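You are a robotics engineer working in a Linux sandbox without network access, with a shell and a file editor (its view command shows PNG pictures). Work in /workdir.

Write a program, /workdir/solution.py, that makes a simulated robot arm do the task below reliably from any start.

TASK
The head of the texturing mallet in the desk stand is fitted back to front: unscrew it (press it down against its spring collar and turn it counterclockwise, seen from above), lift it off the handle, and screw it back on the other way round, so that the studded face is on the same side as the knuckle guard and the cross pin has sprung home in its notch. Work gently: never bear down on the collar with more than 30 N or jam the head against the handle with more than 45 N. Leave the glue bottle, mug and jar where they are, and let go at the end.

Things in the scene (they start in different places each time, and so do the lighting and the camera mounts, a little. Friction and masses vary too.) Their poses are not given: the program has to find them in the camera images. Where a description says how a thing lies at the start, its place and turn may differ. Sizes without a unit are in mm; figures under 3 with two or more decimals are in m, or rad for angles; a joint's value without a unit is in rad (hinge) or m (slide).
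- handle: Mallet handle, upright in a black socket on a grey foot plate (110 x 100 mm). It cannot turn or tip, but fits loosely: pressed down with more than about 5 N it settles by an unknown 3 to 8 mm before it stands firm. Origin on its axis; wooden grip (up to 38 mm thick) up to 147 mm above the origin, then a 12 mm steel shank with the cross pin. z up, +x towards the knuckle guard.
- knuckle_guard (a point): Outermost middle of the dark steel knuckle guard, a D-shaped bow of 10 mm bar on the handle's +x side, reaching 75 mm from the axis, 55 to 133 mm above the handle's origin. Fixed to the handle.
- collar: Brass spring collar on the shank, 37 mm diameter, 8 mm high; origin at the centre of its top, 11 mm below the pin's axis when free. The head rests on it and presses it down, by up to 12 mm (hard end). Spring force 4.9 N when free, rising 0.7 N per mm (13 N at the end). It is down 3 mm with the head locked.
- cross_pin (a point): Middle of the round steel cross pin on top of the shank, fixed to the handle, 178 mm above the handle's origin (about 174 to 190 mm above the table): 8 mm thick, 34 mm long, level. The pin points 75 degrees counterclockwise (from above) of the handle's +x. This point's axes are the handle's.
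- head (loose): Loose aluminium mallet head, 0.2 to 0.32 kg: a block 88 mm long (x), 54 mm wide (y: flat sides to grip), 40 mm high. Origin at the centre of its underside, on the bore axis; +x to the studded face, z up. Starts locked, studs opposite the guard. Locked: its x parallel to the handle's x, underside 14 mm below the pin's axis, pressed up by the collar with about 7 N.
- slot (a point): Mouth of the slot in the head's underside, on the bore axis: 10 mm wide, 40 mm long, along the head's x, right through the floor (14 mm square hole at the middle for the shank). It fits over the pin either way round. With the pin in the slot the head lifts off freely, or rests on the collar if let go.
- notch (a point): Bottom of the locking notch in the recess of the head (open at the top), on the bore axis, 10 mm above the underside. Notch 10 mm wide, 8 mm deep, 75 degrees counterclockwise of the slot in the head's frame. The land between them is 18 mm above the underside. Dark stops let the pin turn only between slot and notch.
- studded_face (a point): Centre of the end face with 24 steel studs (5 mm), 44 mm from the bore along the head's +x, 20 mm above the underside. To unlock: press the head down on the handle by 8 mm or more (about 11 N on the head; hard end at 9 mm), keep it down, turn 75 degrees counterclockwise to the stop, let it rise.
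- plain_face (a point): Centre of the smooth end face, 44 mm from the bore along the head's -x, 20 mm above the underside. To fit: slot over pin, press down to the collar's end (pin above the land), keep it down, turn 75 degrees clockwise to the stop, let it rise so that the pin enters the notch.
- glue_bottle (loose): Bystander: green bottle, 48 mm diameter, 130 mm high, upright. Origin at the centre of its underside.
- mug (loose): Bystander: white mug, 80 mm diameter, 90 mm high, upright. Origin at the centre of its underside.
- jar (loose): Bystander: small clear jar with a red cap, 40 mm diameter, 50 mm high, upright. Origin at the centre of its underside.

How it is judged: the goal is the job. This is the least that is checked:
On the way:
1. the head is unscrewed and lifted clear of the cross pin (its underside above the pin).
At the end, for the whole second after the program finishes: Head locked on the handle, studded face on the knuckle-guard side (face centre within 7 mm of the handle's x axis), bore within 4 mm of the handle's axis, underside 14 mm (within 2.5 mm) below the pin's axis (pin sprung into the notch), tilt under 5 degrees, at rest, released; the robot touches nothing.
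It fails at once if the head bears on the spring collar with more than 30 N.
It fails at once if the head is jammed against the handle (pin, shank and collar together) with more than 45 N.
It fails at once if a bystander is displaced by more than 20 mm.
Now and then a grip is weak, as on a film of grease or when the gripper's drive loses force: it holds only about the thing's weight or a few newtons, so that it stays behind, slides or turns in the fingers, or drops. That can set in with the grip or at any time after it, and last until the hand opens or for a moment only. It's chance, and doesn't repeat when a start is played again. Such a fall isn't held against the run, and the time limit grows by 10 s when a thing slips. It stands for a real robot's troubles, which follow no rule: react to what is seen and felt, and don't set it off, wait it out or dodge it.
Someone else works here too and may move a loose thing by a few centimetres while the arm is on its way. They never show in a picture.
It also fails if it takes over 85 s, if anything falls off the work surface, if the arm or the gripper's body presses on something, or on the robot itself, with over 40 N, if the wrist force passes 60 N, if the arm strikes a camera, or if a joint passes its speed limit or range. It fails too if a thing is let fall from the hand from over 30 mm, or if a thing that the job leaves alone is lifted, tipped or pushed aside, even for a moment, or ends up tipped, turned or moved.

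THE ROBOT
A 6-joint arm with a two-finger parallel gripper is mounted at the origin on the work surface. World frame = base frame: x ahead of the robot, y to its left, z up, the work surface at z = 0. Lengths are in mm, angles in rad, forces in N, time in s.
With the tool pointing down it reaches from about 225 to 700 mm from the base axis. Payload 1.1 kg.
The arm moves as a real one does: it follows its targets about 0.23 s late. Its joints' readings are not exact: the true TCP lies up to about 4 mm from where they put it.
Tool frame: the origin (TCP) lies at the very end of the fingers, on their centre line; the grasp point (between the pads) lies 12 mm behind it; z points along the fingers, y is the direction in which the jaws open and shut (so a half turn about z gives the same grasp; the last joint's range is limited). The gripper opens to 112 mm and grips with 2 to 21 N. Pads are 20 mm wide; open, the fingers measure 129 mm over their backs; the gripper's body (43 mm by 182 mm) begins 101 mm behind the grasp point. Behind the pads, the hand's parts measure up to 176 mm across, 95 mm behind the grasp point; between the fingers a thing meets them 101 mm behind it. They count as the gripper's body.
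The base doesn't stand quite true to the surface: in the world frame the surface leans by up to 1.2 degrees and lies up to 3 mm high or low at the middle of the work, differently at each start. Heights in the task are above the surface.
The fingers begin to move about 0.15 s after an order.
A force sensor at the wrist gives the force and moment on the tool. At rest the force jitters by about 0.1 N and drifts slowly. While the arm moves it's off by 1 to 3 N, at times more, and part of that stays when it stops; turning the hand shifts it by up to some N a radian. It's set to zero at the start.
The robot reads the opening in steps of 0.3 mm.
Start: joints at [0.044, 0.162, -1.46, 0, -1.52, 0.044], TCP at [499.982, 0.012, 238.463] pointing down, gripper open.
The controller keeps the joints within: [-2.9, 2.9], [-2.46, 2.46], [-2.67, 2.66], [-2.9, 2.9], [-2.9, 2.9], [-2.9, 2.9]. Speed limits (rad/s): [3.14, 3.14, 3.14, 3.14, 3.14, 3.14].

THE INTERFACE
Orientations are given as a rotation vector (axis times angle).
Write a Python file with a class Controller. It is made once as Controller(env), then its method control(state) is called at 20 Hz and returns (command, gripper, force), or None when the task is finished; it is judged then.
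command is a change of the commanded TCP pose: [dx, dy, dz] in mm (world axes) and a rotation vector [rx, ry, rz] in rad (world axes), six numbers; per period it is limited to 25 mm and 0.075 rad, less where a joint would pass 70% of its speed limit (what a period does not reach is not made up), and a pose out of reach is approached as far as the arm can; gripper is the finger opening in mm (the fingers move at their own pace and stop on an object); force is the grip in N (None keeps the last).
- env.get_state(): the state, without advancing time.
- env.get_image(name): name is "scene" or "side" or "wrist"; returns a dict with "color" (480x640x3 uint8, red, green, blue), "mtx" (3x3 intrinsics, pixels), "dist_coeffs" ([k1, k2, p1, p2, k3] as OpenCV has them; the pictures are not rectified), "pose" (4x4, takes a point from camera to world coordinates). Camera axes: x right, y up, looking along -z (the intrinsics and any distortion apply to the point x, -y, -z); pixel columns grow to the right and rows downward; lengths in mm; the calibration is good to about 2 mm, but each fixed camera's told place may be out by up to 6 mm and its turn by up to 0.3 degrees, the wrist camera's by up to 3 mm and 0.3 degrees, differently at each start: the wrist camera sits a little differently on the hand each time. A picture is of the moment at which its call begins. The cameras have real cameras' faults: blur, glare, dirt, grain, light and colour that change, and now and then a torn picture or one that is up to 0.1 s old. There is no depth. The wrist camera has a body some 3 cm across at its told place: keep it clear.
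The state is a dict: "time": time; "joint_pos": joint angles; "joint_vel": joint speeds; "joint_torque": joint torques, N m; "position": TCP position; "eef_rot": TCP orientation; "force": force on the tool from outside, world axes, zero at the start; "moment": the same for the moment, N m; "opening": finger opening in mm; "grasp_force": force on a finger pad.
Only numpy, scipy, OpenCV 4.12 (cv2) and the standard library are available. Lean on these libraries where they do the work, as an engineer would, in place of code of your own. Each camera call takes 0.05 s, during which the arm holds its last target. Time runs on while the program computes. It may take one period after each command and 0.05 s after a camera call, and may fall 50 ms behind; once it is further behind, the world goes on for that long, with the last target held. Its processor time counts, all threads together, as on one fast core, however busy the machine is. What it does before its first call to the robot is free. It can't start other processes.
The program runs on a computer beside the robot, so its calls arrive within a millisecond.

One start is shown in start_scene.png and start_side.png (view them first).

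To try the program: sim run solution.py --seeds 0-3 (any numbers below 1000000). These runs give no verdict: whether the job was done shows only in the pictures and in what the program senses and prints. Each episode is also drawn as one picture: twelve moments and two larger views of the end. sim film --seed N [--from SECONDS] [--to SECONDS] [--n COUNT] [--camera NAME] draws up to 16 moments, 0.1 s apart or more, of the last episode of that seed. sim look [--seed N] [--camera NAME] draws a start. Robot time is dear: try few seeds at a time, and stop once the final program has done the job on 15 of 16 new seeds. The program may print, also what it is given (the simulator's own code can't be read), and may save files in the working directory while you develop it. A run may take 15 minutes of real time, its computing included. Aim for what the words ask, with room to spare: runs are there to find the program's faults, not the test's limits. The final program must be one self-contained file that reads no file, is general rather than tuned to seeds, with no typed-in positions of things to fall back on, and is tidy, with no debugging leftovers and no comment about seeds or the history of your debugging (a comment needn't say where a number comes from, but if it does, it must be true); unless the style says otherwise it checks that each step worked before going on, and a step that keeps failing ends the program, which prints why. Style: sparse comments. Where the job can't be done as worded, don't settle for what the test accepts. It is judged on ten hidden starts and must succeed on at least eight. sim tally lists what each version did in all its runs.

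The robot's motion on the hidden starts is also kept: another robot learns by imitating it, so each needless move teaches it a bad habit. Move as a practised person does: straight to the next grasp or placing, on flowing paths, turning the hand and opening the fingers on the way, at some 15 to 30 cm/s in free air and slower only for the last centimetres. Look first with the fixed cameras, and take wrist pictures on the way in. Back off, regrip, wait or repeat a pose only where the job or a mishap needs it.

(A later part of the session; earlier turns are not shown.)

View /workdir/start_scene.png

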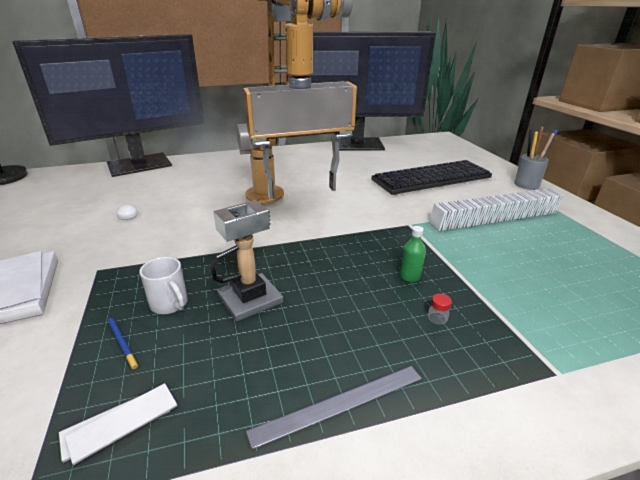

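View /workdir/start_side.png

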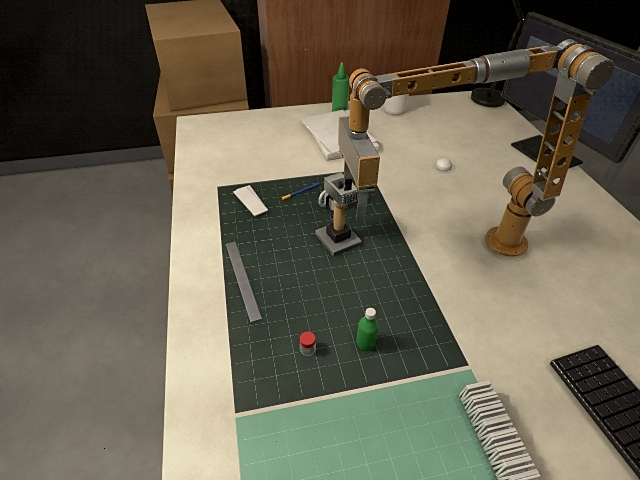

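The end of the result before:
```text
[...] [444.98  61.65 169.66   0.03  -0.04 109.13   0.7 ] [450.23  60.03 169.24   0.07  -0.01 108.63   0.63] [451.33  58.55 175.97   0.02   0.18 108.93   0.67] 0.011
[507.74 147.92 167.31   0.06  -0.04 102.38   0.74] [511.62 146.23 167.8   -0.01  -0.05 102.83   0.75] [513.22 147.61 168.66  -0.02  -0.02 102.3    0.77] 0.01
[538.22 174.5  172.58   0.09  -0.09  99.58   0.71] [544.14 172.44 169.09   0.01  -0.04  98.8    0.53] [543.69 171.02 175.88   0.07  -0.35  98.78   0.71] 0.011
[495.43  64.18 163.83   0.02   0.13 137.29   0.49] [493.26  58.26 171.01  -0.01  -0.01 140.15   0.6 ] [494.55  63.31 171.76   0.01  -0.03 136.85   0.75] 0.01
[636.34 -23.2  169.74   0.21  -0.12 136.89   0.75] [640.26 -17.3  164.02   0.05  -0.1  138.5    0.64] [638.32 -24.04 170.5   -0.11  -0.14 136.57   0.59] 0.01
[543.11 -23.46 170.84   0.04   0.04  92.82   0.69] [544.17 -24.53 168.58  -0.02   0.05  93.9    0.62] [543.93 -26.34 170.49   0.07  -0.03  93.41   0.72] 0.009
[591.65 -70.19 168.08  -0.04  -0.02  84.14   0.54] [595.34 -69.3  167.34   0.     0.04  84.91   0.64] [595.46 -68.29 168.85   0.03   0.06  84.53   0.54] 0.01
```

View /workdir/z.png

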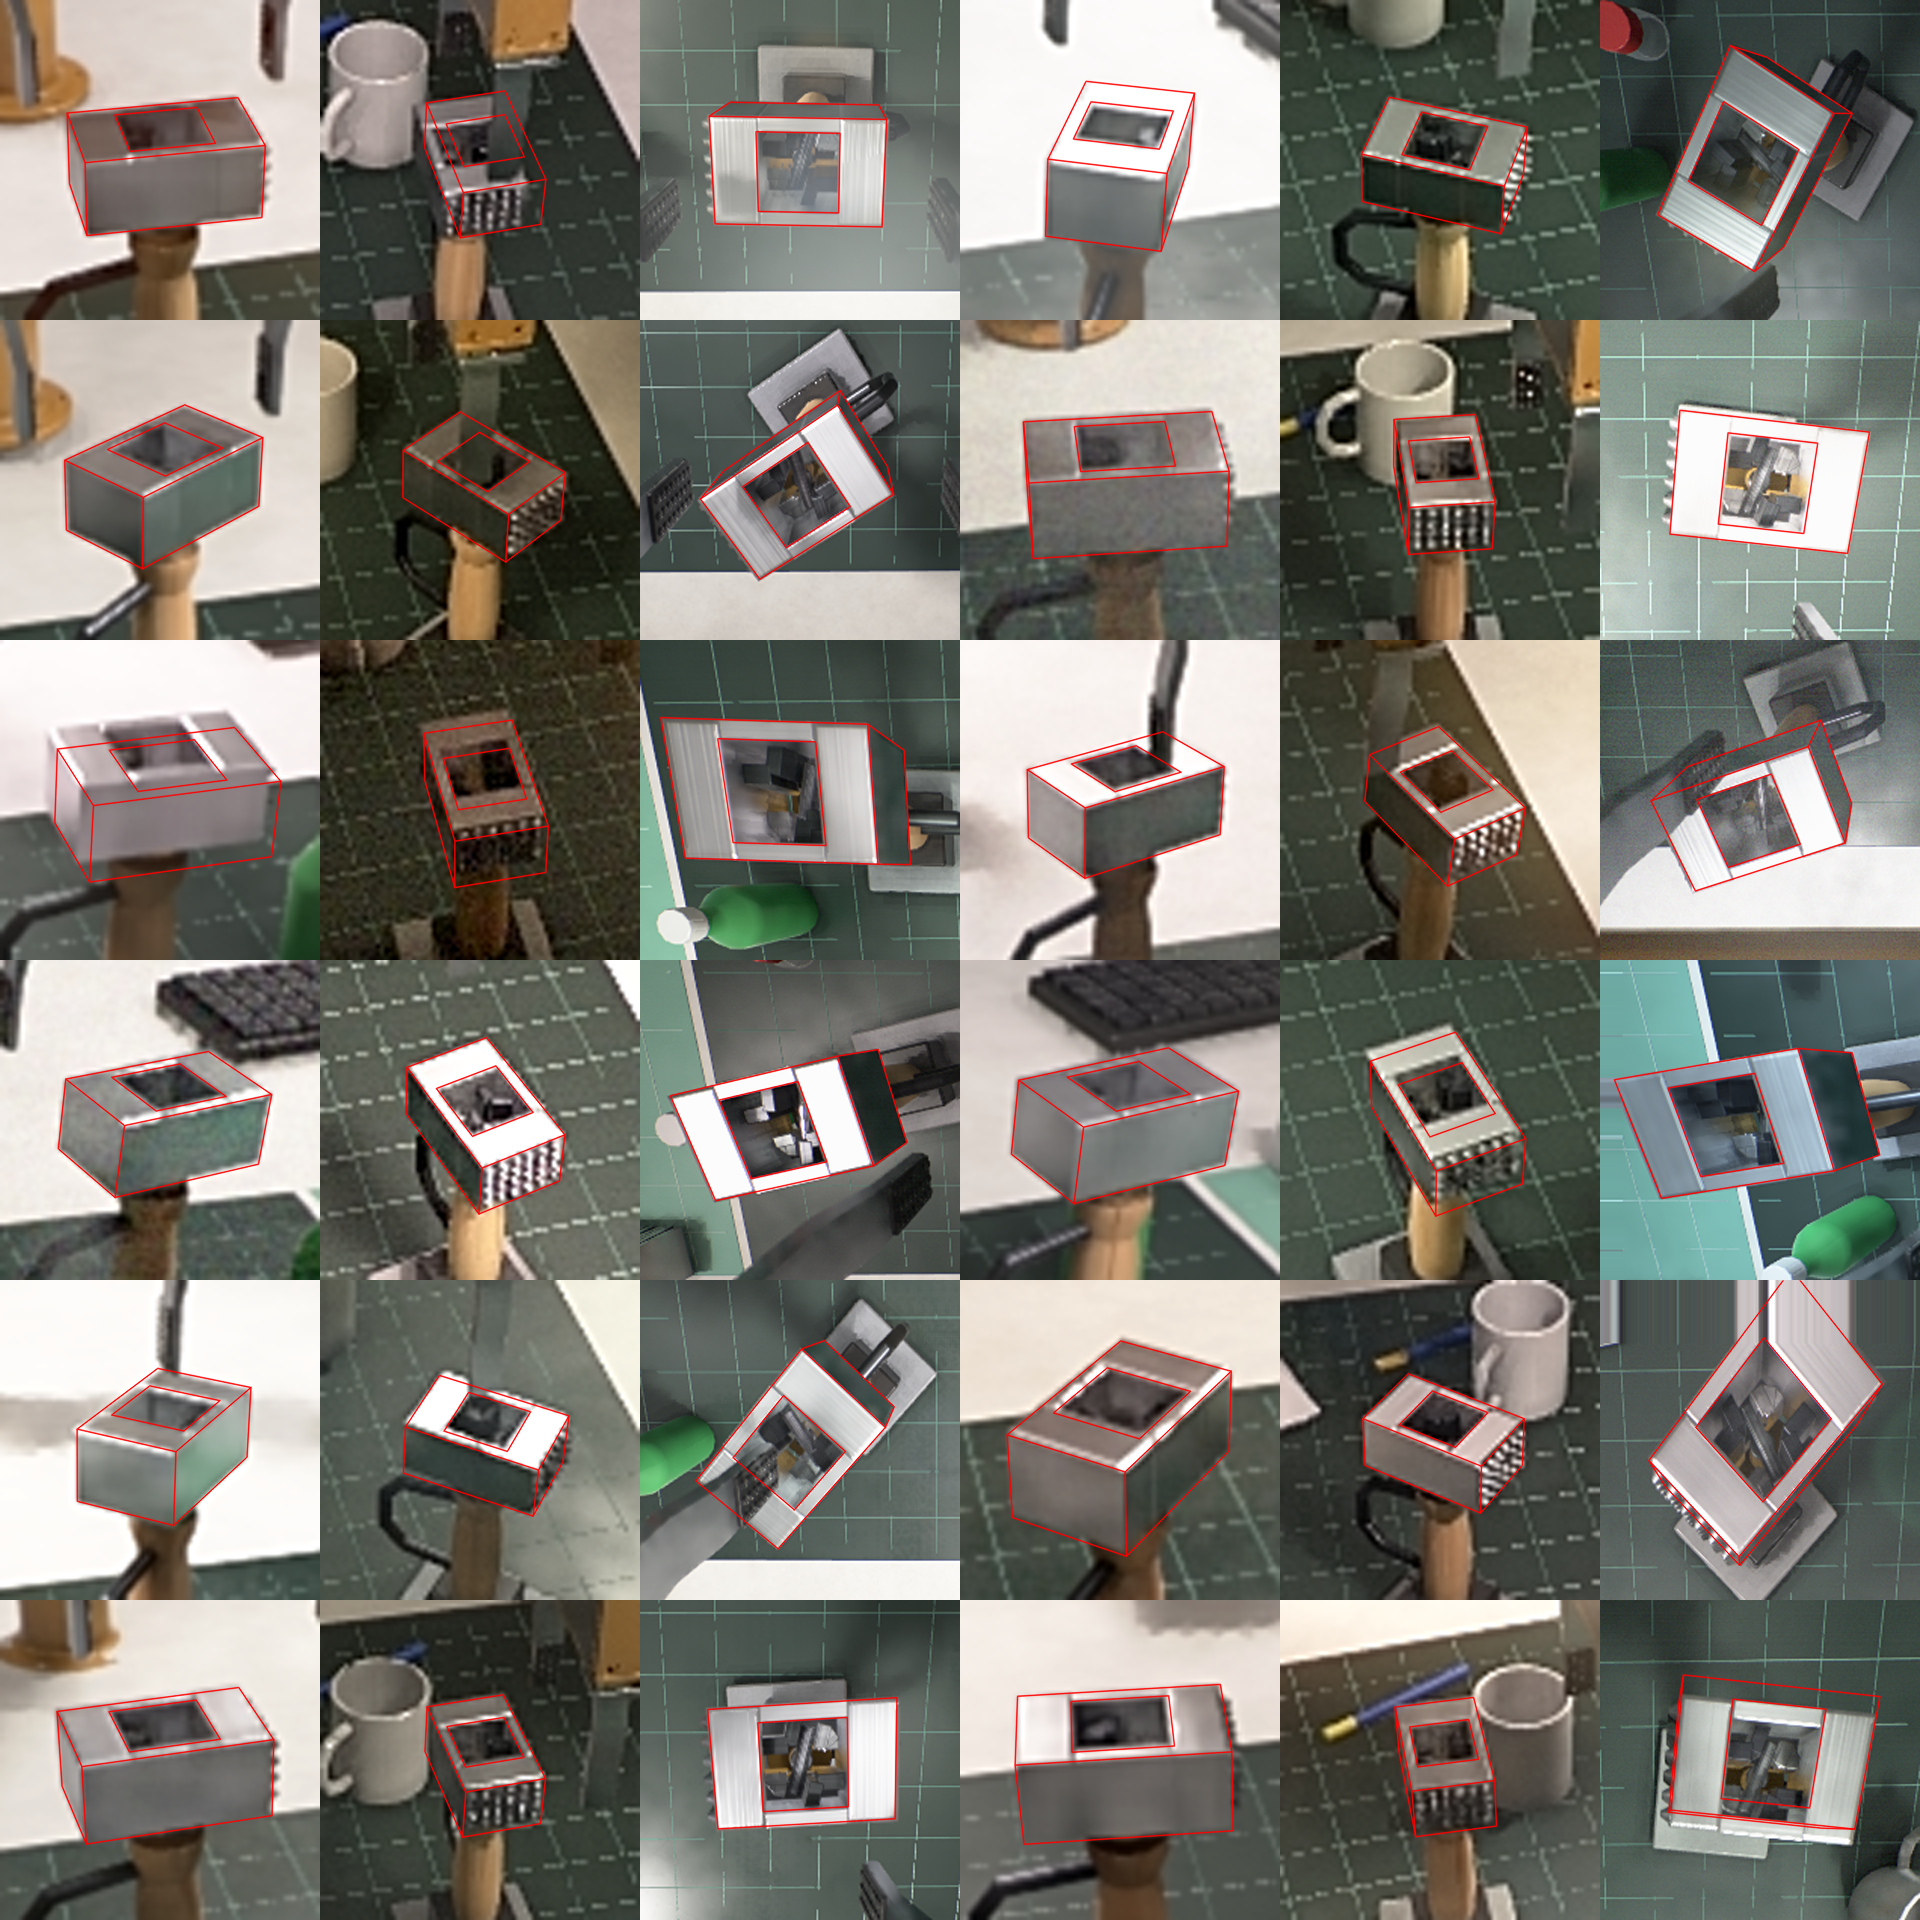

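```bash
cd /workdir; mkdir -p log; cat vis.py > exp1.py; cat >> exp1.py <<'E'

import pickle,time
DOWN=np.diag([1.,-1,-1])
def wrist_fit(v,p0,y0,r=9):
    g=np.mgrid[-r:r+1:2.,-r:r+1:2.,-6:7:3.].reshape(3,-1).T
    pos=p0+np.c_[g[:,:2],0*g[:,0]];yaw=y0+np.radians(g[:,2])
    s=edge_score(v,head_edges(),pos,yaw,gap=2.5);out=[]
    for _ in range(3):
        i=s.argmax();out.append(fit_pose(v,head_edges(),pos[i],rot_z(yaw[i]),reaches=(6,4,3,2))[0])
        s[np.linalg.norm(pos-pos[i],axis=1)<4]=0
    return max(out,key=lambda o:o[2])
class Controller:
    def __init__(s,env):
        s.env=env;s.g=s.run();s.log=[];s.im=[];s.tag='';s.grip=112;s.name=time.time_ns()
    def control(s,st):
        s.st=st
        c=next(s.g,None)
        if c is None:
            pickle.dump((s.log,s.im),open(f'/workdir/log/e{s.name}.pkl','wb'));return None
        s.log.append(dict(st,cmd=s.p.copy(),yaw=s.yaw,tag=s.tag))
        return c,s.grip,21
    def step(s,dp=(0,0,0),dy=0):
        s.p=s.p+dp;s.yaw+=dy
        return np.r_[dp,0,0,dy]
    def move(s,dp,dy,T,smooth=True,wait=0.5,lim=24):
        n=int(T*20);u=np.linspace(0,1,n+1)
        if smooth:u=u*u*(3-2*u)
        for k in np.diff(u):
            if np.linalg.norm(s.st['force'])>lim and np.dot(dp,s.st['force'])<0: break
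            yield s.step(np.array(dp)*k,dy*k)
        for _ in range(int(wait*20)): yield s.step()
    def snap(s):
        sh=s.env.get_image('wrist');s.im.append((s.tag,sh,s.st));return View(sh)
    def run(s):
        s.p=np.array([499.982,0.012,238.463]);s.yaw=0.
        V=[View(s.env.get_image(n)) for n in ('scene','side','wrist')]
        b=find_handle(V[:2])
        g=np.mgrid[-12:13:3.,-12:13:3.,0:180:6.].reshape(3,-1).T
        pos=np.c_[g[:,:2]+b[0][0],np.full(len(g),HEAD_Z)];yaw=np.radians(g[:,2])
        i=sum(edge_score(v,head_edges(),pos,yaw,gap=gp) for v,gp in zip(V,(1.5,1.5,3))).argmax()
        p,R,q=wrist_fit(V[2],pos[i],yaw[i]);y=np.arctan2(R[1,0],R[0,0])
        j1=np.arctan2(p[1],p[0])
        k=min(range(-4,4),key=lambda k:abs(y+k*np.pi/2-j1-np.radians(52)))
        print(p,np.degrees(y),q,k,np.degrees(y+k*np.pi/2-j1))
        s.tag='hover'
        yield from s.move(p+[0,0,70]-s.p,y+k*np.pi/2,1.5,wait=1)
        p,R,q=wrist_fit(s.snap(),p,y,5);y=np.arctan2(R[1,0],R[0,0]);print(p,np.degrees(y),q)
        s.tag='free'
        for d in ([4,0,0],[-4,0,0],[0,4,0],[0,-4,0]):
            yield from s.move(d,0,1,False)
        s.tag='down'
        Rt=Rot.from_rotvec(s.st['eef_rot']).as_matrix()
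        yield from s.move(p+[0,0,8]-s.st['position'],y+k*np.pi/2-np.arctan2(Rt[1,0],Rt[0,0]),1,wait=1)
        p,R,q=wrist_fit(s.snap(),p,y,3);print(p,np.degrees(np.arctan2(R[1,0],R[0,0])),q,s.st['position'])
        s.tag='grip';s.grip=40
        yield from s.move([0,0,0],0,1.)
        s.snap()
        s.tag='side'
        for d in ([3,0,0],[-6,0,0],[3,0,0],[0,3,0],[0,-6,0],[0,3,0]):
            yield from s.move(d,0,abs(sum(d))/4,False,wait=.3,lim=12)
        s.tag='press'
        yield from s.move([0,0,-30],0,4,False,lim=15,wait=1)
        s.snap();s.tag='turn'
        yield from s.move([0,0,0],np.radians(77),2.5,wait=.5)
        s.snap();s.tag='lift'
        yield from s.move([0,0,40],0,2.5,wait=.5)
        s.snap();s.tag='flip'
        yield from s.move([0,0,0],-np.radians(182),3.3,wait=.7)
        s.snap();s.tag='insert'
        yield from s.move([0,0,-40],0,5,False,wait=.7,lim=13)
        s.snap()
E
cat > show.py <<'E'
import pickle,glob,sys,numpy as np
from scipy.spatial.transform import Rotation as Rot
np.set_printoptions(precision=2,suppress=True,linewidth=200,floatmode='fixed',sign=' ')
L,I=pickle.load(open(sys.argv[1] if len(sys.argv)>1 and sys.argv[1]!='-' else sorted(glob.glob('log/e*'))[-1],'rb'))
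for l in L[::int(sys.argv[2]) if len(sys.argv)>2 else 3]:
    R=Rot.from_rotvec(l['eef_rot']).as_matrix()
    print(f"{l['time']:5.2f} {l['tag']:6s}",l['cmd'],l['position']-l['cmd'],f"{np.degrees(l['yaw']):6.1f} {np.degrees(np.arctan2(R[1,0],R[0,0])):6.1f}",np.degrees(R[:2,2]),l['force'],l['moment'],f"{l['opening']:.1f} {l['grasp_force']:.1f}")
E
sim run exp1.py --seeds 1; python3 show.py - 4
```

```text
seed 1: ran (38.75 s, 0.15 s of it while the program computed)
  peaks (forces smoothed over 0.04 s; joint_speed as a share of its limit): {'wrist_N': 17.86, 'joint_speed': 0.27}
  printed:
    [543.20984182  83.95366537 168.29707412] 148.20923273527302 0.8212872679496334 -1 49.42361946366716
    [540.7816276   80.93700988 166.71184979] 148.09391989180048 0.7123009652803628
    [541.60504913  81.49577824 169.27088531] 148.8495182768706 0.724118431831928 [540.29514957  80.86966356 174.90959601]
seed 1 drawn, picture: /workdir/pics/film_13_1.png
1 run
 0.00 hover  [ 500.12    0.29  238.46] [-3.46  0.58 -2.98]    0.2    0.0 [-0.58  0.14] [ 0.00  0.00  0.00] [ 0.01  0.00  0.00] 111.6 0.0
 0.50 hover  [ 503.18    6.23  238.45] [-6.46 -5.43 -2.95]    4.3    0.2 [-0.57  0.12] [-0.04  0.24  0.13] [-0.01 -0.00  0.00] 111.6 0.0
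 0.70 hover  [ 509.32   18.14  238.43] [ -8.72 -14.88   0.16]   12.6    3.0 [-0.09  0.04] [ 0.24 -0.03 -0.75] [-0.00  0.01 -0.01] 111.6 0.0
 0.90 hover  [ 517.30   33.64  238.40] [-11.10 -20.30   0.48]   23.3    9.9 [-0.01  0.05] [ 0.03  0.39 -0.02] [-0.01  0.01 -0.00] 111.6 0.0
 1.10 hover  [ 525.89   50.33  238.36] [-12.35 -22.87   0.50]   34.9   19.6 [-0.01  0.05] [-0.89  0.35 -0.09] [-0.01 -0.00  0.00] 111.6 0.0
 1.30 hover  [ 533.87   65.82  238.33] [-11.98 -22.27   0.51]   45.6   30.8 [-0.01  0.05] [-0.05  0.58  1.43] [ 0.00  0.00  0.01] 111.6 0.0
 1.50 hover  [ 540.01   77.74  238.31] [-10.06 -17.78   0.50]   53.9   42.1 [-0.02  0.05] [ 0.44  0.75 -0.16] [ 0.01 -0.00  0.01] 111.6 0.0
 1.70 hover  [ 543.07   83.68  238.30] [-6.75 -8.81  0.46]   58.0   51.3 [-0.02  0.04] [-0.09  0.40 -0.32] [-0.01 -0.01  0.01] 111.6 0.0
 1.90 hover  [ 543.21   83.95  238.30] [-2.93 -1.21  0.40]   58.2   56.7 [-0.02  0.05] [ 0.68  1.57  0.62] [ 0.01  0.00  0.01] 111.6 0.0
 2.10 hover  [ 543.21   83.95  238.30] [-0.97  0.34  0.27]   58.2   58.1 [-0.00  0.02] [ 0.56  1.30  0.02] [ 0.00 -0.00  0.01] 111.6 0.0
 2.30 hover  [ 543.21   83.95  238.30] [-0.30  0.37  0.06]   58.2   58.2 [-0.01  0.01] [ 0.68  1.33 -0.06] [ 0.01 -0.00  0.02] 111.6 0.0
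 2.50 hover  [ 543.21   83.95  238.30] [-0.12  0.37 -0.02]   58.2   58.3 [-0.01 -0.00] [ 0.51  1.31 -0.05] [-0.00  0.01  0.02] 111.6 0.0
 2.70 hover  [ 543.21   83.95  238.30] [-0.08  0.36 -0.02]   58.2   58.3 [-0.01 -0.00] [ 0.43  1.31 -0.03] [ 0.02  0.00  0.01] 111.6 0.0
 2.95 free   [ 543.81   83.95  238.30] [-0.65  0.32 -0.01]   58.2   58.3 [-0.01 -0.01] [ 0.33  1.30 -0.09] [ 0.01  0.00  0.01] 111.6 0.0
 3.15 free   [ 544.61   83.95  238.30] [-0.98  0.10 -0.01]   58.2   58.2 [-0.00 -0.00] [ 0.52  1.36  0.08] [ 0.00  0.00  0.01] 111.6 0.0
 3.35 free   [ 545.41   83.95  238.30] [-1.04 -0.00 -0.01]   58.2   58.2 [-0.00 -0.00] [ 0.25  1.11 -0.04] [ 0.01  0.01  0.01] 111.6 0.0
 3.55 free   [ 546.21   83.95  238.30] [-1.06 -0.02 -0.01]   58.2   58.2 [-0.00 -0.00] [ 0.48  1.49 -0.14] [ 0.00 -0.00  0.01] 111.6 0.0
 3.75 free   [ 547.01   83.95  238.30] [-1.06 -0.01 -0.00]   58.2   58.2 [-0.00 -0.00] [ 0.81  1.45 -0.13] [ 0.01 -0.00  0.01] 111.6 0.0
 3.95 free   [ 547.21   83.95  238.30] [-0.47  0.00 -0.00]   58.2   58.2 [-0.00 -0.00] [ 0.32  1.35 -0.37] [ 0.00 -0.01  0.01] 111.6 0.0
 4.15 free   [ 547.21   83.95  238.30] [-0.09  0.00 -0.01]   58.2   58.2 [-0.00 -0.00] [ 0.52  1.40 -0.07] [ 0.00  0.01  0.01] 111.6 0.0
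 4.35 free   [ 547.01   83.95  238.30] [ 0.18  0.01  0.00]   58.2   58.2 [-0.00 -0.00] [ 0.38  1.50 -0.01] [ 0.00  0.01  0.01] 111.6 0.0
 4.55 free   [ 546.21   83.95  238.30] [ 0.99  0.00  0.00]   58.2   58.2 [-0.00 -0.00] [ 0.44  1.46 -0.10] [-0.00  0.01  0.01] 111.6 0.0
 4.75 free   [ 545.41   83.95  238.30] [ 1.79  0.01  0.00]   58.2   58.2 [-0.00 -0.00] [ 0.45  1.53 -0.10] [ 0.01  0.01  0.02] 111.6 0.0
 4.95 free   [ 544.61   83.95  238.30] [ 2.07 -0.12 -0.21]   58.2   58.2 [-0.01 -0.01] [ 0.29  1.16 -0.10] [ 0.01  0.00  0.02] 111.6 0.0
 5.15 free   [ 543.81   83.95  238.30] [ 1.50 -0.39 -0.11]   58.2   58.2 [-0.01 -0.01] [ 0.60  1.28  0.20] [ 0.00  0.01  0.01] 111.6 0.0
 5.35 free   [ 543.21   83.95  238.30] [ 1.05 -0.56  0.02]   58.2   58.2 [ 0.00 -0.01] [ 0.55  1.19  0.09] [-0.00 -0.00  0.01] 111.6 0.0
 5.55 free   [ 543.21   83.95  238.30] [ 0.27 -0.29  0.05]   58.2   58.2 [ 0.00 -0.01] [ 0.71  1.30  0.20] [ 0.01  0.00  0.01] 111.6 0.0
 5.75 free   [ 543.21   83.95  238.30] [ 0.05 -0.09  0.02]   58.2   58.2 [ 0.00 -0.01] [ 0.59  1.49  0.06] [ 0.01 -0.00  0.01] 111.6 0.0
 5.95 free   [ 543.21   84.55  238.30] [ 0.01 -0.61  0.00]   58.2   58.2 [-0.00 -0.01] [ 0.47  1.33  0.03] [ 0.01  0.00  0.01] 111.6 0.0
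 6.15 free   [ 543.21   85.35  238.30] [-0.05 -1.00  0.01]   58.2   58.2 [-0.00 -0.01] [ 0.58  1.35  0.07] [ 0.00  0.01  0.01] 111.6 0.0
 6.35 free   [ 543.21   86.15  238.30] [-0.16 -1.10  0.01]   58.2   58.2 [-0.00 -0.01] [ 0.35  1.25 -0.09] [ 0.01 -0.00  0.01] 111.6 0.0
 6.55 free   [ 543.21   86.95  238.30] [-0.28 -1.14  0.01]   58.2   58.2 [-0.00 -0.01] [ 0.51  1.45  0.14] [ 0.01  0.01  0.01] 111.6 0.0
 6.75 free   [ 543.21   87.75  238.30] [-0.40 -1.17  0.01]   58.2   58.2 [-0.00 -0.01] [ 0.67  1.30  0.13] [ 0.01  0.01  0.01] 111.6 0.0
 6.95 free   [ 543.21   87.95  238.30] [-0.53 -0.61  0.00]   58.2   58.2 [-0.00 -0.01] [ 0.44  1.40  0.06] [ 0.01 -0.00  0.00] 111.6 0.0
 7.15 free   [ 543.21   87.95  238.30] [-0.62 -0.24  0.07]   58.2   58.2 [-0.01 -0.01] [ 0.58  1.48  0.10] [ 0.01 -0.00  0.01] 111.6 0.0
 7.35 free   [ 543.21   87.75  238.30] [-0.24  0.10  0.11]   58.2   58.2 [ 0.00 -0.01] [ 0.42  1.12  0.07] [ 0.01 -0.00  0.01] 111.6 0.0
 7.55 free   [ 543.21   86.95  238.30] [-0.09  0.94  0.01]   58.2   58.2 [-0.00 -0.01] [ 0.53  1.18  0.06] [ 0.01  0.01  0.01] 111.6 0.0
 7.75 free   [ 543.21   86.15  238.30] [-0.09  1.73  0.00]   58.2   58.3 [-0.00 -0.01] [ 0.51  1.06  0.23] [ 0.01  0.00  0.01] 111.6 0.0
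 7.95 free   [ 543.21   85.35  238.30] [ 0.04  1.72  0.00]   58.2   58.3 [-0.00 -0.01] [ 0.78  1.28  0.22] [ 0.00 -0.00  0.01] 111.6 0.0
 8.15 free   [ 543.21   84.55  238.30] [ 0.24  1.32  0.00]   58.2   58.2 [-0.00 -0.01] [ 0.72  1.13  0.20] [ 0.01 -0.01  0.01] 111.6 0.0
 8.35 free   [ 543.21   83.95  238.30] [ 0.39  0.92 -0.00]   58.2   58.2 [-0.00 -0.01] [ 0.49  1.31  0.10] [ 0.00 -0.00  0.01] 111.6 0.0
 8.55 free   [ 543.21   83.95  238.30] [ 0.55  0.23 -0.00]   58.2   58.2 [ 0.00 -0.01] [ 0.53  1.44  0.13] [ 0.01  0.00  0.01] 111.6 0.0
 8.75 free   [ 543.21   83.95  238.30] [ 0.62  0.10  0.00]   58.2   58.2 [ 0.01 -0.01] [ 0.56  1.32  0.13] [ 0.01  0.00  0.02] 111.6 0.0
 8.95 down   [ 543.03   83.77  234.45] [ 0.47  0.22  3.64]   58.2   58.2 [-0.02 -0.01] [ 0.42  1.33  0.10] [ 0.01  0.01  0.02] 111.6 0.0
 9.15 down   [ 542.39   83.08  220.43] [  0.89   0.81  15.10]   58.2   58.2 [ 0.03  0.00] [ 0.57  1.30  0.69] [ 0.01 -0.00  0.02] 111.6 0.0
 9.35 down   [ 541.53   82.18  201.86] [  1.14   1.12  22.62]   58.1   58.2 [ 0.01 -0.00] [ 0.23  0.80  0.33] [ 0.01  0.00  0.01] 111.6 0.0
 9.55 down   [ 540.74   81.35  184.80] [  1.08   1.11  23.46]   58.1   58.2 [ 0.06  0.01] [ 0.85  1.89  0.50] [ 0.01 -0.00  0.01] 111.6 0.0
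 9.75 down   [ 540.31   80.89  175.36] [  0.77   0.75  16.83]   58.1   58.1 [ 0.16  0.03] [ 0.54  1.36  0.70] [ 0.01 -0.00  0.02] 111.6 0.0
 9.95 down   [ 540.29   80.87  174.90] [ 0.10  0.18  4.78]   58.1   58.1 [ 0.04  0.01] [ 0.47  1.25 -0.40] [ 0.01  0.00  0.00] 111.6 0.0
10.15 down   [ 540.29   80.87  174.90] [ 0.08  0.04  0.99]   58.1   58.1 [ 0.03  0.00] [ 0.68  1.18  0.40] [ 0.01 -0.00  0.00] 111.6 0.0
10.35 down   [ 540.29   80.87  174.90] [ 0.09  0.03  0.27]   58.1   58.1 [ 0.02 -0.00] [ 0.68  1.14  0.20] [ 0.01 -0.00  0.01] 111.6 0.0
10.55 down   [ 540.29   80.87  174.90] [ 0.04  0.02  0.07]   58.1   58.1 [ 0.01 -0.00] [ 0.76  1.22  0.13] [ 0.01  0.00  0.00] 111.6 0.0
10.75 down   [ 540.29   80.87  174.90] [ 0.01  0.01  0.02]   58.1   58.1 [-0.00 -0.00] [ 0.75  1.32  0.16] [ 0.00 -0.01  0.00] 111.6 0.0
11.00 grip   [ 540.29   80.87  174.90] [ 0.00  0.00  0.00]   58.1   58.1 [-0.00 -0.00] [ 0.71  1.17  0.14] [ 0.01 -0.01  0.01] 111.6 0.0
11.20 grip   [ 540.29   80.87  174.90] [ 0.00  0.00  0.00]   58.1   58.1 [-0.00 -0.00] [ 0.78  1.25  0.15] [ 0.02 -0.01  0.01] 97.0 0.0
11.40 grip   [ 540.29   80.87  174.90] [ 2.15 -0.51 -0.03]   58.1   57.7 [ 0.35  0.10] [ 2.88  1.33 -0.32] [ 0.04 -0.37 -0.03] 91.1 20.9
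11.60 grip   [ 540.29   80.87  174.90] [ 1.47 -0.71 -0.01]   58.1   57.9 [ 0.22  0.08] [ 3.53  1.68 -0.74] [ 0.10 -0.60 -0.00] 91.1 20.9
11.80 grip   [ 540.29   80.87  174.90] [ 1.03 -0.93 -0.01]   58.1   57.9 [ 0.13  0.06] [ 4.13  1.71 -0.60] [ 0.11 -0.72 -0.01] 91.1 20.9
12.00 grip   [ 540.29   80.87  174.90] [ 0.93 -0.99 -0.00]   58.1   57.9 [ 0.10  0.05] [ 4.84  1.60 -0.83] [ 0.13 -0.86 -0.02] 91.1 20.9
12.20 grip   [ 540.29   80.87  174.90] [ 0.93 -0.99  0.00]   58.1   57.9 [ 0.10  0.05] [ 4.89  1.81 -0.82] [ 0.14 -0.89 -0.02] 91.1 20.9
12.40 side   [ 540.49   80.87  174.90] [ 0.72 -1.00 -0.00]   58.1   57.9 [ 0.10  0.05] [ 4.89  1.68 -0.70] [ 0.14 -0.89 -0.02] 91.1 20.9
12.65 side   [ 541.29   80.87  174.90] [-0.09 -1.00 -0.01]   58.1   57.9 [ 0.09  0.05] [ 4.95  1.83  0.05] [ 0.14 -0.90 -0.02] 91.1 20.9
12.85 side   [ 542.09   80.87  174.90] [-0.90 -1.01 -0.02]   58.1   58.0 [ 0.01  0.02] [ 4.70  1.87  0.49] [ 0.13 -0.89 -0.04] 91.1 20.9
13.05 side   [ 542.89   80.87  174.90] [-1.68 -1.02 -0.02]   58.1   58.0 [-0.10 -0.02] [ 3.08  1.50  1.25] [ 0.08 -0.62 -0.03] 91.1 20.9
13.25 side   [ 543.29   80.87  174.90] [-2.03 -1.03 -0.04]   58.1   58.0 [-0.22 -0.04] [ 1.04  1.27  2.35] [ 0.02 -0.17 -0.03] 91.1 20.9
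13.45 side   [ 543.29   80.87  174.90] [-2.01 -1.03 -0.05]   58.1   58.0 [-0.32 -0.06] [ 0.30  0.95  2.62] [ 0.02 -0.05 -0.02] 91.1 20.9
13.65 side   [ 542.49   80.87  174.90] [-1.09 -1.04 -0.08]   58.1   58.0 [-0.33 -0.08] [-0.44  0.77  2.86] [-0.06  0.15 -0.00] 91.1 20.9
13.85 side   [ 541.69   80.87  174.90] [ 0.64 -0.69 -0.09]   58.1   58.1 [-0.15 -0.07] [-0.72  0.52  2.56] [-0.14  0.22  0.01] 91.1 20.9
14.05 side   [ 540.89   80.87  174.90] [ 1.99 -0.32 -0.11]   58.1   58.1 [-0.02 -0.05] [-0.53  0.18  3.15] [-0.19  0.19  0.01] 91.1 20.9
14.25 side   [ 540.09   80.87  174.90] [ 2.75 -0.29 -0.09]   58.1   58.1 [ 0.17 -0.03] [ 0.93  0.18  2.74] [-0.17 -0.05  0.01] 91.1 20.9
14.45 side   [ 539.29   80.87  174.90] [ 3.52 -0.28 -0.08]   58.1   58.1 [ 0.37 -0.04] [ 2.11  0.55  1.60] [-0.13 -0.31  0.01] 91.1 20.9
14.65 side   [ 538.49   80.87  174.90] [ 3.39 -0.33 -0.04]   58.1   58.1 [ 0.34 -0.06] [ 4.65  0.61  0.53] [-0.06 -0.77 -0.02] 91.1 20.9
14.85 side   [ 537.69   80.87  174.90] [ 3.30 -0.85 -0.02]   58.1   58.0 [ 0.32 -0.11] [ 6.73 -0.08 -0.38] [-0.23 -1.21 -0.06] 91.1 20.9
15.05 side   [ 537.29   80.87  174.90] [ 3.64 -0.85 -0.01]   58.1   58.0 [ 0.41 -0.10] [ 8.42  0.27 -1.34] [-0.16 -1.55 -0.06] 91.1 20.9
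15.25 side   [ 537.29   80.87  174.90] [ 3.62 -0.86 -0.01]   58.1   58.0 [ 0.47 -0.08] [ 9.14  0.33 -1.72] [-0.16 -1.68 -0.06] 91.1 20.9
15.45 side   [ 538.09   80.87  174.90] [ 2.82 -0.86 -0.01]   58.1   58.0 [ 0.48 -0.08] [ 9.26  0.22 -1.68] [-0.16 -1.70 -0.07] 91.1 20.9
15.65 side   [ 538.89   80.87  174.90] [ 2.02 -0.86 -0.01]   58.1   58.0 [ 0.48 -0.08] [ 9.27  0.29 -1.72] [-0.16 -1.70 -0.07] 91.1 20.9
15.85 side   [ 539.69   80.87  174.90] [ 1.22 -0.86 -0.01]   58.1   58.0 [ 0.48 -0.08] [ 9.28  0.33 -1.62] [-0.15 -1.69 -0.07] 91.1 20.9
16.05 side   [ 540.29   80.87  174.90] [ 0.64 -0.85 -0.01]   58.1   58.0 [ 0.46 -0.09] [ 8.13  0.07 -1.83] [-0.19 -1.48 -0.06] 91.1 20.9
16.25 side   [ 540.29   80.87  174.90] [ 0.65 -0.86 -0.00]   58.1   58.0 [ 0.38 -0.10] [ 7.35 -0.09 -1.46] [-0.21 -1.34 -0.06] 91.1 20.9
16.45 side   [ 540.29   81.47  174.90] [ 0.65 -1.46 -0.00]   58.1   58.0 [ 0.36 -0.11] [ 7.21 -0.13 -1.34] [-0.21 -1.30 -0.06] 91.1 20.9
16.65 side   [ 540.29   82.27  174.90] [ 0.65 -2.26 -0.00]   58.1   58.0 [ 0.34 -0.11] [ 7.07 -0.14 -1.25] [-0.22 -1.28 -0.05] 91.1 20.9
16.85 side   [ 540.29   83.07  174.90] [ 0.65 -3.04 -0.00]   58.1   58.0 [ 0.33 -0.12] [ 6.92 -0.61 -1.22] [-0.32 -1.28 -0.04] 91.1 20.9
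17.05 side   [ 540.29   83.87  174.90] [ 0.64 -3.81 -0.00]   58.1   57.9 [ 0.31 -0.14] [ 6.89 -1.40 -1.07] [-0.47 -1.26 -0.04] 91.1 20.9
17.25 side   [ 540.29   83.87  174.90] [ 0.63 -3.79 -0.00]   58.1   57.9 [ 0.30 -0.17] [ 6.83 -1.88 -1.09] [-0.58 -1.25 -0.05] 91.1 20.9
17.45 side   [ 540.29   83.47  174.90] [ 0.63 -3.38  0.00]   58.1   57.8 [ 0.30 -0.18] [ 6.76 -1.89 -0.93] [-0.59 -1.24 -0.04] 91.1 20.9
17.65 side   [ 540.29   82.67  174.90] [ 0.63 -2.58 -0.00]   58.1   57.8 [ 0.29 -0.18] [ 6.77 -1.98 -1.02] [-0.59 -1.25 -0.04] 91.1 20.9
17.85 side   [ 540.29   81.87  174.90] [ 0.63 -1.78  0.00]   58.1   57.8 [ 0.29 -0.18] [ 6.87 -1.93 -0.95] [-0.59 -1.26 -0.05] 91.1 20.9
18.05 side   [ 540.29   81.07  174.90] [ 0.63 -0.98  0.00]   58.1   57.9 [ 0.30 -0.18] [ 6.81 -1.86 -0.94] [-0.58 -1.24 -0.08] 91.1 20.9
18.25 side   [ 540.29   80.27  174.90] [ 0.63 -0.21 -0.00]   58.1   57.9 [ 0.29 -0.15] [ 6.70 -1.06 -0.78] [-0.38 -1.22 -0.09] 91.1 20.9
18.45 side   [ 540.29   79.47  174.90] [ 0.64  0.56 -0.00]   58.1   58.0 [ 0.29 -0.13] [ 6.39 -0.17 -0.73] [-0.22 -1.18 -0.10] 91.1 20.9
18.65 side   [ 540.29   78.67  174.90] [ 0.65  1.34 -0.01]   58.1   58.0 [ 0.28 -0.08] [ 6.42  0.40 -0.60] [-0.11 -1.16 -0.10] 91.1 20.9
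18.85 side   [ 540.29   77.87  174.90] [ 0.66  2.12 -0.01]   58.1   58.1 [ 0.28 -0.02] [ 6.51  1.00 -0.28] [-0.00 -1.15 -0.09] 91.1 20.9
19.05 side   [ 540.29   77.87  174.90] [ 0.66  2.12 -0.02]   58.1   58.1 [ 0.27  0.08] [ 6.44  1.06 -0.03] [ 0.00 -1.15 -0.08] 91.1 20.9
19.25 side   [ 540.29   78.27  174.90] [ 0.67  1.72 -0.02]   58.1   58.1 [ 0.27  0.11] [ 6.45  0.92  0.26] [-0.00 -1.16 -0.08] 91.1 20.9
19.45 side   [ 540.29   79.07  174.90] [ 0.67  0.92 -0.02]   58.1   58.1 [ 0.27  0.11] [ 6.45  0.88  0.18] [-0.00 -1.16 -0.08] 91.1 20.9
19.65 side   [ 540.29   79.87  174.90] [ 0.67  0.12 -0.02]   58.1   58.1 [ 0.27  0.11] [ 6.43  0.97  0.12] [-0.01 -1.16 -0.07] 91.1 20.9
19.85 side   [ 540.29   80.67  174.90] [ 0.66 -0.68 -0.02]   58.1   58.1 [ 0.27  0.06] [ 6.39  0.86 -0.04] [-0.01 -1.16 -0.06] 91.1 20.9
20.05 side   [ 540.29   80.87  174.90] [ 0.66 -0.87 -0.02]   58.1   58.1 [ 0.28 -0.04] [ 6.39  0.51 -0.45] [-0.07 -1.15 -0.06] 91.1 20.9
20.25 press  [ 540.29   80.87  174.52] [ 0.66 -0.87  0.36]   58.1   58.0 [ 0.28 -0.04] [ 6.54  0.23 -0.47] [-0.11 -1.17 -0.04] 91.1 20.9
20.45 press  [ 540.29   80.87  173.02] [ 0.65 -0.87  1.86]   58.1   58.0 [ 0.28 -0.04] [ 6.53  0.30 -0.54] [-0.12 -1.16 -0.04] 91.1 20.9
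20.65 press  [ 540.29   80.87  171.52] [ 0.67 -0.86  3.35]   58.1   58.0 [ 0.29 -0.04] [ 5.55  0.10 -0.10] [-0.13 -0.98 -0.04] 91.1 20.9
20.85 press  [ 540.29   80.87  170.02] [ 0.70 -0.85  4.81]   58.1   58.0 [ 0.30 -0.04] [ 4.06 -0.34  2.62] [-0.20 -0.67 -0.04] 91.1 20.9
21.05 press  [ 540.29   80.87  168.52] [ 0.73 -0.83  5.11]   58.1   58.0 [ 0.28 -0.05] [ 3.03 -0.87  5.10] [-0.33 -0.47 -0.05] 91.1 20.9
21.25 press  [ 540.29   80.87  167.02] [ 0.70 -0.83  4.49]   58.1   58.0 [ 0.23 -0.06] [ 3.14 -1.08  4.85] [-0.36 -0.49 -0.06] 91.1 20.9
21.45 press  [ 540.29   80.87  165.52] [ 0.69 -0.83  4.22]   58.1   58.0 [ 0.21 -0.06] [ 3.12 -1.05  5.77] [-0.38 -0.48 -0.04] 91.1 20.9
21.65 press  [ 540.29   80.87  164.02] [ 0.70 -0.83  4.78]   58.1   58.0 [ 0.23 -0.06] [ 2.71 -0.86  6.59] [-0.38 -0.38 -0.05] 91.1 20.9
21.85 press  [ 540.29   80.87  162.52] [ 0.70 -0.82  5.16]   58.1   58.0 [ 0.24 -0.05] [ 2.47 -1.08  7.30] [-0.38 -0.31 -0.04] 91.1 20.9
22.05 press  [ 540.29   80.87  161.02] [ 0.68 -0.81  5.34]   58.1   58.0 [ 0.25 -0.05] [ 2.29 -1.16  7.28] [-0.37 -0.27 -0.03] 91.1 20.9
22.25 press  [ 540.29   80.87  159.52] [ 0.66 -0.78  5.56]   58.1   58.1 [ 0.25 -0.05] [ 2.17 -0.91  7.72] [-0.39 -0.24 -0.01] 91.1 20.9
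22.45 press  [ 540.29   80.87  158.02] [ 0.62 -0.69  6.00]   58.1   58.1 [ 0.27 -0.05] [ 1.52 -0.97  8.53] [-0.39 -0.14  0.01] 91.1 20.9
22.65 press  [ 540.29   80.87  156.52] [ 0.61 -0.66  6.48]   58.1   58.1 [ 0.28 -0.05] [ 0.99 -1.12  9.43] [-0.39 -0.08  0.01] 91.1 20.9
22.85 press  [ 540.29   80.87  155.02] [ 0.60 -0.66  7.05]   58.1   58.1 [ 0.29 -0.05] [ 1.35 -0.88  9.91] [-0.40 -0.09 -0.00] 91.1 20.9
23.05 press  [ 540.29   80.87  153.52] [ 0.59 -0.66  7.62]   58.1   58.1 [ 0.30 -0.05] [ 1.17 -0.74 10.45] [-0.39 -0.09  0.00] 91.1 20.9
23.25 press  [ 540.29   80.87  152.02] [ 0.58 -0.66  8.85]   58.1   58.1 [ 0.31 -0.05] [ 1.12 -0.82 12.54] [-0.38 -0.09  0.00] 91.1 20.9
23.45 press  [ 540.29   80.87  150.90] [ 0.60 -0.66  9.94]   58.1   58.1 [ 0.33 -0.05] [ 0.29 -0.78 15.05] [-0.39  0.11  0.00] 91.1 20.9
23.65 press  [ 540.29   80.87  150.90] [ 0.62 -0.65  9.90]   58.1   58.1 [ 0.36 -0.05] [-0.91 -1.02 17.24] [-0.42  0.35  0.00] 91.1 20.9
23.85 press  [ 540.29   80.87  150.90] [ 0.63 -0.64  9.89]   58.1   58.1 [ 0.36 -0.05] [-1.07 -1.10 17.77] [-0.42  0.41 -0.01] 91.1 20.9
24.05 press  [ 540.29   80.87  150.90] [ 0.63 -0.64  9.89]   58.1   58.1 [ 0.36 -0.05] [-1.18 -1.06 17.82] [-0.42  0.43  0.00] 91.1 20.9
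24.25 press  [ 540.29   80.87  150.90] [ 0.63 -0.64  9.89]   58.1   58.1 [ 0.36 -0.05] [-1.11 -1.04 17.86] [-0.42  0.43 -0.01] 91.1 20.9
24.45 turn   [ 540.29   80.87  150.90] [ 0.63 -0.64  9.89]   58.2   58.1 [ 0.36 -0.05] [-1.16 -1.04 17.89] [-0.42  0.43 -0.00] 91.1 20.9
24.70 turn   [ 540.29   80.87  150.90] [ 0.68 -0.58  9.89]   60.3   58.2 [ 0.37 -0.04] [-1.01 -0.62 17.68] [-0.38  0.42 -0.01] 91.1 20.9
24.90 turn   [ 540.29   80.87  150.90] [ 1.08 -0.07  9.89]   64.7   59.7 [ 0.45 -0.01] [-0.02 -0.30 16.85] [-0.24  0.27 -0.02] 91.1 20.9
25.10 turn   [ 540.29   80.87  150.90] [ 1.41  0.57  9.89]   71.0   63.4 [ 0.52  0.04] [  0.98   0.16  17.34] [-0.13  0.16 -0.02] 91.1 20.9
25.30 turn   [ 540.29   80.87  150.90] [ 1.30  0.64  9.89]   78.7   69.1 [ 0.50  0.03] [-0.05  0.18 17.64] [-0.21  0.29 -0.05] 91.1 20.9
25.50 turn   [ 540.29   80.87  150.90] [ 1.17  0.36  9.89]   87.4   76.3 [ 0.48  0.00] [-0.74 -1.16 16.90] [-0.43  0.37 -0.05] 91.1 20.9
25.70 turn   [ 540.29   80.87  150.90] [ 1.13 -0.01  9.90]   96.6   84.6 [ 0.47 -0.05] [-0.06 -2.34 17.04] [-0.61  0.37 -0.06] 91.1 20.9
25.90 turn   [ 540.29   80.87  150.90] [ 1.30 -0.41  9.92]  105.8   93.5 [ 0.49 -0.09] [ 0.25 -1.66 16.83] [-0.71  0.27 -0.06] 91.1 20.9
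26.10 turn   [ 540.29   80.87  150.90] [ 1.53 -0.75  9.94]  114.4  102.6 [ 0.52 -0.11] [ 1.47 -1.90 16.95] [-0.75  0.10 -0.06] 91.1 20.9
26.30 turn   [ 540.29   80.87  150.90] [ 1.96 -0.92  9.98]  122.2  111.4 [ 0.60 -0.11] [ 1.23 -2.28 16.33] [-0.77 -0.03 -0.06] 91.1 20.9
26.50 turn   [ 540.29   80.87  150.90] [ 2.48 -0.91 10.01]  128.5  119.5 [ 0.69 -0.10] [ 1.39 -1.82 15.63] [-0.77 -0.10 -0.06] 91.1 20.9
26.70 turn   [ 540.29   80.87  150.90] [ 3.12 -0.65 10.03]  132.9  126.2 [ 0.81 -0.07] [ 0.35 -1.38 16.61] [-0.66 -0.07 -0.05] 91.1 20.9
26.90 turn   [ 540.29   80.87  150.90] [ 3.68 -0.39  9.99]  135.0  131.2 [ 0.91 -0.03] [ 0.39 -0.29 17.16] [-0.57 -0.04 -0.07] 90.9 21.0
27.10 turn   [ 540.29   80.87  150.90] [ 4.07 -0.60  9.90]  135.1  133.9 [ 0.97 -0.04] [ 1.05 -1.87 15.56] [-0.79 -0.09 -0.17] 90.9 20.9
27.30 turn   [ 540.29   80.87  150.90] [ 4.20 -0.71  9.90]  135.1  134.7 [ 0.99 -0.04] [ 1.43 -1.80 15.37] [-0.79 -0.11 -0.21] 90.9 20.9
27.50 lift   [ 540.29   80.87  150.95] [ 4.23 -0.74  9.84]  135.1  134.9 [ 1.00 -0.04] [ 1.40 -1.76 15.32] [-0.79 -0.13 -0.20] 90.9 20.9
27.75 lift   [ 540.29   80.87  152.02] [ 4.23 -0.74  8.77]  135.1  134.9 [ 1.00 -0.04] [ 1.49 -1.76 15.28] [-0.80 -0.15 -0.20] 90.9 20.9
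27.95 lift   [ 540.29   80.87  154.32] [ 4.22 -0.74  6.47]  135.1  134.9 [ 0.99 -0.04] [ 1.90 -1.74 14.97] [-0.77 -0.24 -0.20] 90.9 20.9
28.15 lift   [ 540.29   80.87  157.60] [ 4.18 -0.74  3.24]  135.1  134.9 [ 0.96 -0.04] [ 3.92 -1.42 11.69] [-0.73 -0.64 -0.21] 90.9 20.9
28.35 lift   [ 540.29   80.87  161.63] [ 4.15 -0.73 -0.17]  135.1  134.9 [ 0.90 -0.04] [ 6.21 -1.29  7.86] [-0.66 -1.08 -0.19] 90.9 20.9
28.55 lift   [ 540.29   80.87  166.14] [ 4.00 -0.90 -2.53]  135.1  134.9 [ 0.79 -0.08] [ 6.51 -1.88  6.83] [-0.75 -1.24 -0.14] 90.9 20.9
28.75 lift   [ 540.29   80.87  170.90] [ 3.43 -1.41 -5.02]  135.1  134.9 [ 0.58 -0.13] [ 6.57 -1.93  5.24] [-0.85 -1.32 -0.16] 90.9 20.9
28.95 lift   [ 540.29   80.87  175.66] [ 2.61 -2.15 -7.43]  135.1  134.9 [ 0.33 -0.20] [ 6.65 -2.38  3.22] [-0.95 -1.38 -0.16] 90.9 20.9
29.15 lift   [ 540.29   80.87  180.17] [ 1.85 -2.82 -9.51]  135.1  134.8 [ 0.09 -0.27] [ 6.97 -2.86  1.21] [-1.05 -1.47 -0.18] 90.9 20.9
29.35 lift   [ 540.29   80.87  184.19] [  1.15  -3.39 -10.96]  135.1  134.8 [-0.11 -0.33] [ 7.03 -3.31 -1.38] [-1.19 -1.61 -0.17] 90.9 20.9
29.55 lift   [ 540.29   80.87  187.48] [  0.76  -3.69 -13.23]  135.1  134.8 [-0.25 -0.37] [ 9.56 -2.95 -5.93] [-1.20 -2.07 -0.20] 90.9 20.9
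29.75 lift   [ 540.29   80.87  189.78] [  0.78  -3.65 -12.85]  135.1  134.8 [-0.33 -0.38] [ 9.42 -2.90 -5.64] [-1.15 -2.08 -0.19] 90.9 20.9
29.95 lift   [ 540.29   80.87  190.85] [  0.79  -3.61 -11.82]  135.1  134.8 [-0.39 -0.39] [ 9.47 -2.69 -5.80] [-1.12 -2.07 -0.19] 90.9 20.9
30.15 lift   [ 540.29   80.87  190.90] [  0.80  -3.58 -10.44]  135.1  134.8 [-0.40 -0.39] [ 8.93 -2.64 -5.32] [-1.11 -2.06 -0.18] 90.9 20.9
30.35 lift   [ 540.29   80.87  190.90] [  0.80  -3.58 -10.04]  135.1  134.8 [-0.40 -0.39] [ 9.18 -2.52 -5.65] [-1.11 -2.07 -0.19] 90.9 20.9
30.55 flip   [ 540.29   80.87  190.90] [  0.80  -3.58 -10.01]  135.0  134.8 [-0.40 -0.39] [ 9.19 -2.43 -5.65] [-1.11 -2.08 -0.19] 90.9 20.9
30.80 flip   [ 540.29   80.87  190.90] [  0.77  -3.55 -10.00]  132.1  134.6 [-0.40 -0.38] [ 9.03 -2.56 -5.30] [-1.07 -2.06 -0.17] 90.9 20.9
31.00 flip   [ 540.29   80.87  190.90] [ 0.43 -3.25 -9.80]  125.9  132.6 [-0.45 -0.36] [ 8.29 -1.68 -4.90] [-0.80 -1.88 -0.09] 90.9 20.9
31.20 flip   [ 540.29   80.87  190.90] [ 0.78 -3.55 -9.37]  116.7  128.2 [-0.38 -0.39] [ 9.25 -2.01 -4.71] [-1.08 -2.07  0.15] 90.9 20.9
31.40 flip   [ 540.29   80.87  190.90] [ 0.85 -3.51 -9.30]  105.1  124.5 [-0.36 -0.45] [ 9.27 -3.10 -4.85] [-1.17 -2.08  1.68] 91.1 21.2
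31.60 flip   [ 540.29   80.87  190.90] [ 0.84 -3.48 -9.29]   91.5  124.3 [-0.36 -0.45] [ 9.32 -3.18 -5.04] [-1.18 -2.08  1.68] 91.1 21.2
31.80 flip   [ 540.29   80.87  190.90] [ 0.84 -3.48 -9.29]   76.5  124.3 [-0.36 -0.45] [ 9.33 -3.13 -5.01] [-1.19 -2.07  1.67] 91.1 21.2
32.00 flip   [ 540.29   80.87  190.90] [ 0.84 -3.48 -9.29]   60.6  124.3 [-0.36 -0.45] [ 9.37 -3.17 -4.97] [-1.18 -2.06  1.67] 91.1 21.2
32.20 flip   [ 540.29   80.87  190.90] [ 0.84 -3.48 -9.29]   44.1  124.3 [-0.36 -0.45] [ 9.34 -3.16 -4.99] [-1.19 -2.06  1.68] 91.1 21.2
32.40 flip   [ 540.29   80.87  190.90] [ 0.84 -3.48 -9.29]   27.6  124.3 [-0.36 -0.45] [ 9.33 -3.19 -5.00] [-1.18 -2.07  1.68] 91.1 21.2
32.60 flip   [ 540.29   80.87  190.90] [ 0.84 -3.48 -9.29]   11.7  124.3 [-0.36 -0.45] [ 9.33 -3.17 -5.04] [-1.19 -2.07  1.69] 91.1 21.2
32.80 flip   [ 540.29   80.87  190.90] [ 0.84 -3.48 -9.29]   -3.4  124.3 [-0.36 -0.45] [ 9.30 -3.14 -4.94] [-1.18 -2.07  1.68] 91.1 21.2
33.00 flip   [ 540.29   80.87  190.90] [ 0.84 -3.48 -9.29]  -16.9  124.3 [-0.36 -0.45] [ 9.28 -3.17 -4.91] [-1.19 -2.07  1.68] 91.1 21.2
33.20 flip   [ 540.29   80.87  190.90] [ 0.84 -3.48 -9.29]  -28.5  124.3 [-0.36 -0.45] [ 9.32 -3.22 -4.93] [-1.19 -2.08  1.68] 91.1 21.2
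33.40 flip   [ 540.29   80.87  190.90] [ 0.84 -3.48 -9.29]  -37.7  124.3 [-0.36 -0.45] [ 9.21 -3.16 -4.95] [-1.18 -2.07  1.68] 91.1 21.2
33.60 flip   [ 540.29   80.87  190.90] [ 0.84 -3.48 -9.29]  -43.9  124.3 [-0.36 -0.45] [ 9.27 -3.17 -4.98] [-1.18 -2.07  1.68] 91.1 21.2
33.80 flip   [ 540.29   80.87  190.90] [ 0.84 -3.48 -9.29]  -46.8  124.3 [-0.36 -0.45] [ 9.36 -3.16 -4.94] [-1.19 -2.08  1.68] 91.1 21.2
34.00 flip   [ 540.29   80.87  190.90] [ 0.84 -3.48 -9.29]  -46.9  124.3 [-0.36 -0.45] [ 9.33 -3.16 -4.94] [-1.18 -2.06  1.68] 91.1 21.2
34.20 flip   [ 540.29   80.87  190.90] [ 0.84 -3.48 -9.29]  -46.9  124.3 [-0.36 -0.45] [ 9.24 -3.17 -5.02] [-1.19 -2.06  1.68] 91.1 21.2
34.40 flip   [ 540.29   80.87  190.90] [ 0.84 -3.48 -9.29]  -46.9  124.3 [-0.36 -0.45] [ 9.31 -3.18 -5.09] [-1.18 -2.07  1.69] 91.1 21.2
34.60 insert [ 540.29   80.87  190.50] [ 0.84 -3.48 -8.88]  -46.9  124.3 [-0.36 -0.45] [ 9.33 -3.14 -4.96] [-1.20 -2.06  1.68] 91.1 21.2
34.85 insert [ 540.29   80.87  188.90] [ 0.84 -3.48 -7.29]  -46.9  124.3 [-0.36 -0.45] [ 9.29 -3.18 -4.96] [-1.19 -2.07  1.68] 91.1 21.2
35.05 insert [ 540.29   80.87  187.30] [ 0.85 -3.48 -5.69]  -46.9  124.3 [-0.35 -0.45] [ 8.54 -3.33 -4.64] [-1.22 -1.90  1.68] 91.1 21.2
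35.25 insert [ 540.29   80.87  185.70] [ 0.89 -3.48 -4.12]  -46.9  124.3 [-0.33 -0.45] [ 6.76 -3.51 -2.52] [-1.26 -1.54  1.67] 91.1 21.2
35.45 insert [ 540.29   80.87  184.10] [ 0.91 -3.48 -2.56]  -46.9  124.3 [-0.26 -0.44] [ 5.64 -3.44 -0.09] [-1.30 -1.26  1.67] 91.1 21.2
35.65 insert [ 540.29   80.87  182.50] [ 0.93 -3.49 -1.00]  -46.9  124.3 [-0.18 -0.44] [ 4.59 -3.69  1.94] [-1.32 -1.03  1.66] 90.9 21.2
35.85 insert [ 540.29   80.87  180.90] [ 0.95 -3.49  0.56]  -46.9  124.3 [-0.10 -0.44] [ 3.62 -3.56  4.07] [-1.35 -0.80  1.66] 90.9 21.2
36.05 insert [ 540.29   80.87  179.30] [ 0.97 -3.49  2.13]  -46.9  124.3 [-0.02 -0.43] [ 2.51 -3.72  6.31] [-1.38 -0.57  1.66] 90.9 21.2
36.25 insert [ 540.29   80.87  177.70] [ 0.99 -3.49  3.69]  -46.9  124.3 [ 0.07 -0.43] [ 1.39 -3.77  8.45] [-1.41 -0.33  1.65] 90.9 21.2
36.45 insert [ 540.29   80.87  176.10] [ 0.99 -3.49  5.25]  -46.9  124.3 [ 0.13 -0.43] [ 0.96 -3.82 10.40] [-1.43 -0.24  1.65] 90.9 21.2
36.65 insert [ 540.29   80.87  174.50] [ 0.99 -3.50  6.82]  -46.9  124.3 [ 0.18 -0.43] [ 1.04 -3.67 11.94] [-1.41 -0.24  1.65] 90.9 21.2
36.85 insert [ 540.29   80.87  174.50] [ 0.99 -3.50  6.80]  -46.9  124.3 [ 0.23 -0.43] [ 1.09 -3.65 13.31] [-1.41 -0.23  1.66] 90.9 21.2
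37.05 insert [ 540.29   80.87  174.50] [ 0.99 -3.50  6.79]  -46.9  124.3 [ 0.26 -0.43] [ 0.77 -3.76 13.76] [-1.41 -0.18  1.64] 90.9 21.2
37.25 insert [ 540.29   80.87  174.50] [ 0.93 -3.57  6.73]  -46.9  124.2 [ 0.25 -0.43] [ 0.48 -4.14 13.64] [-1.40 -0.22  1.66] 90.9 21.2
```

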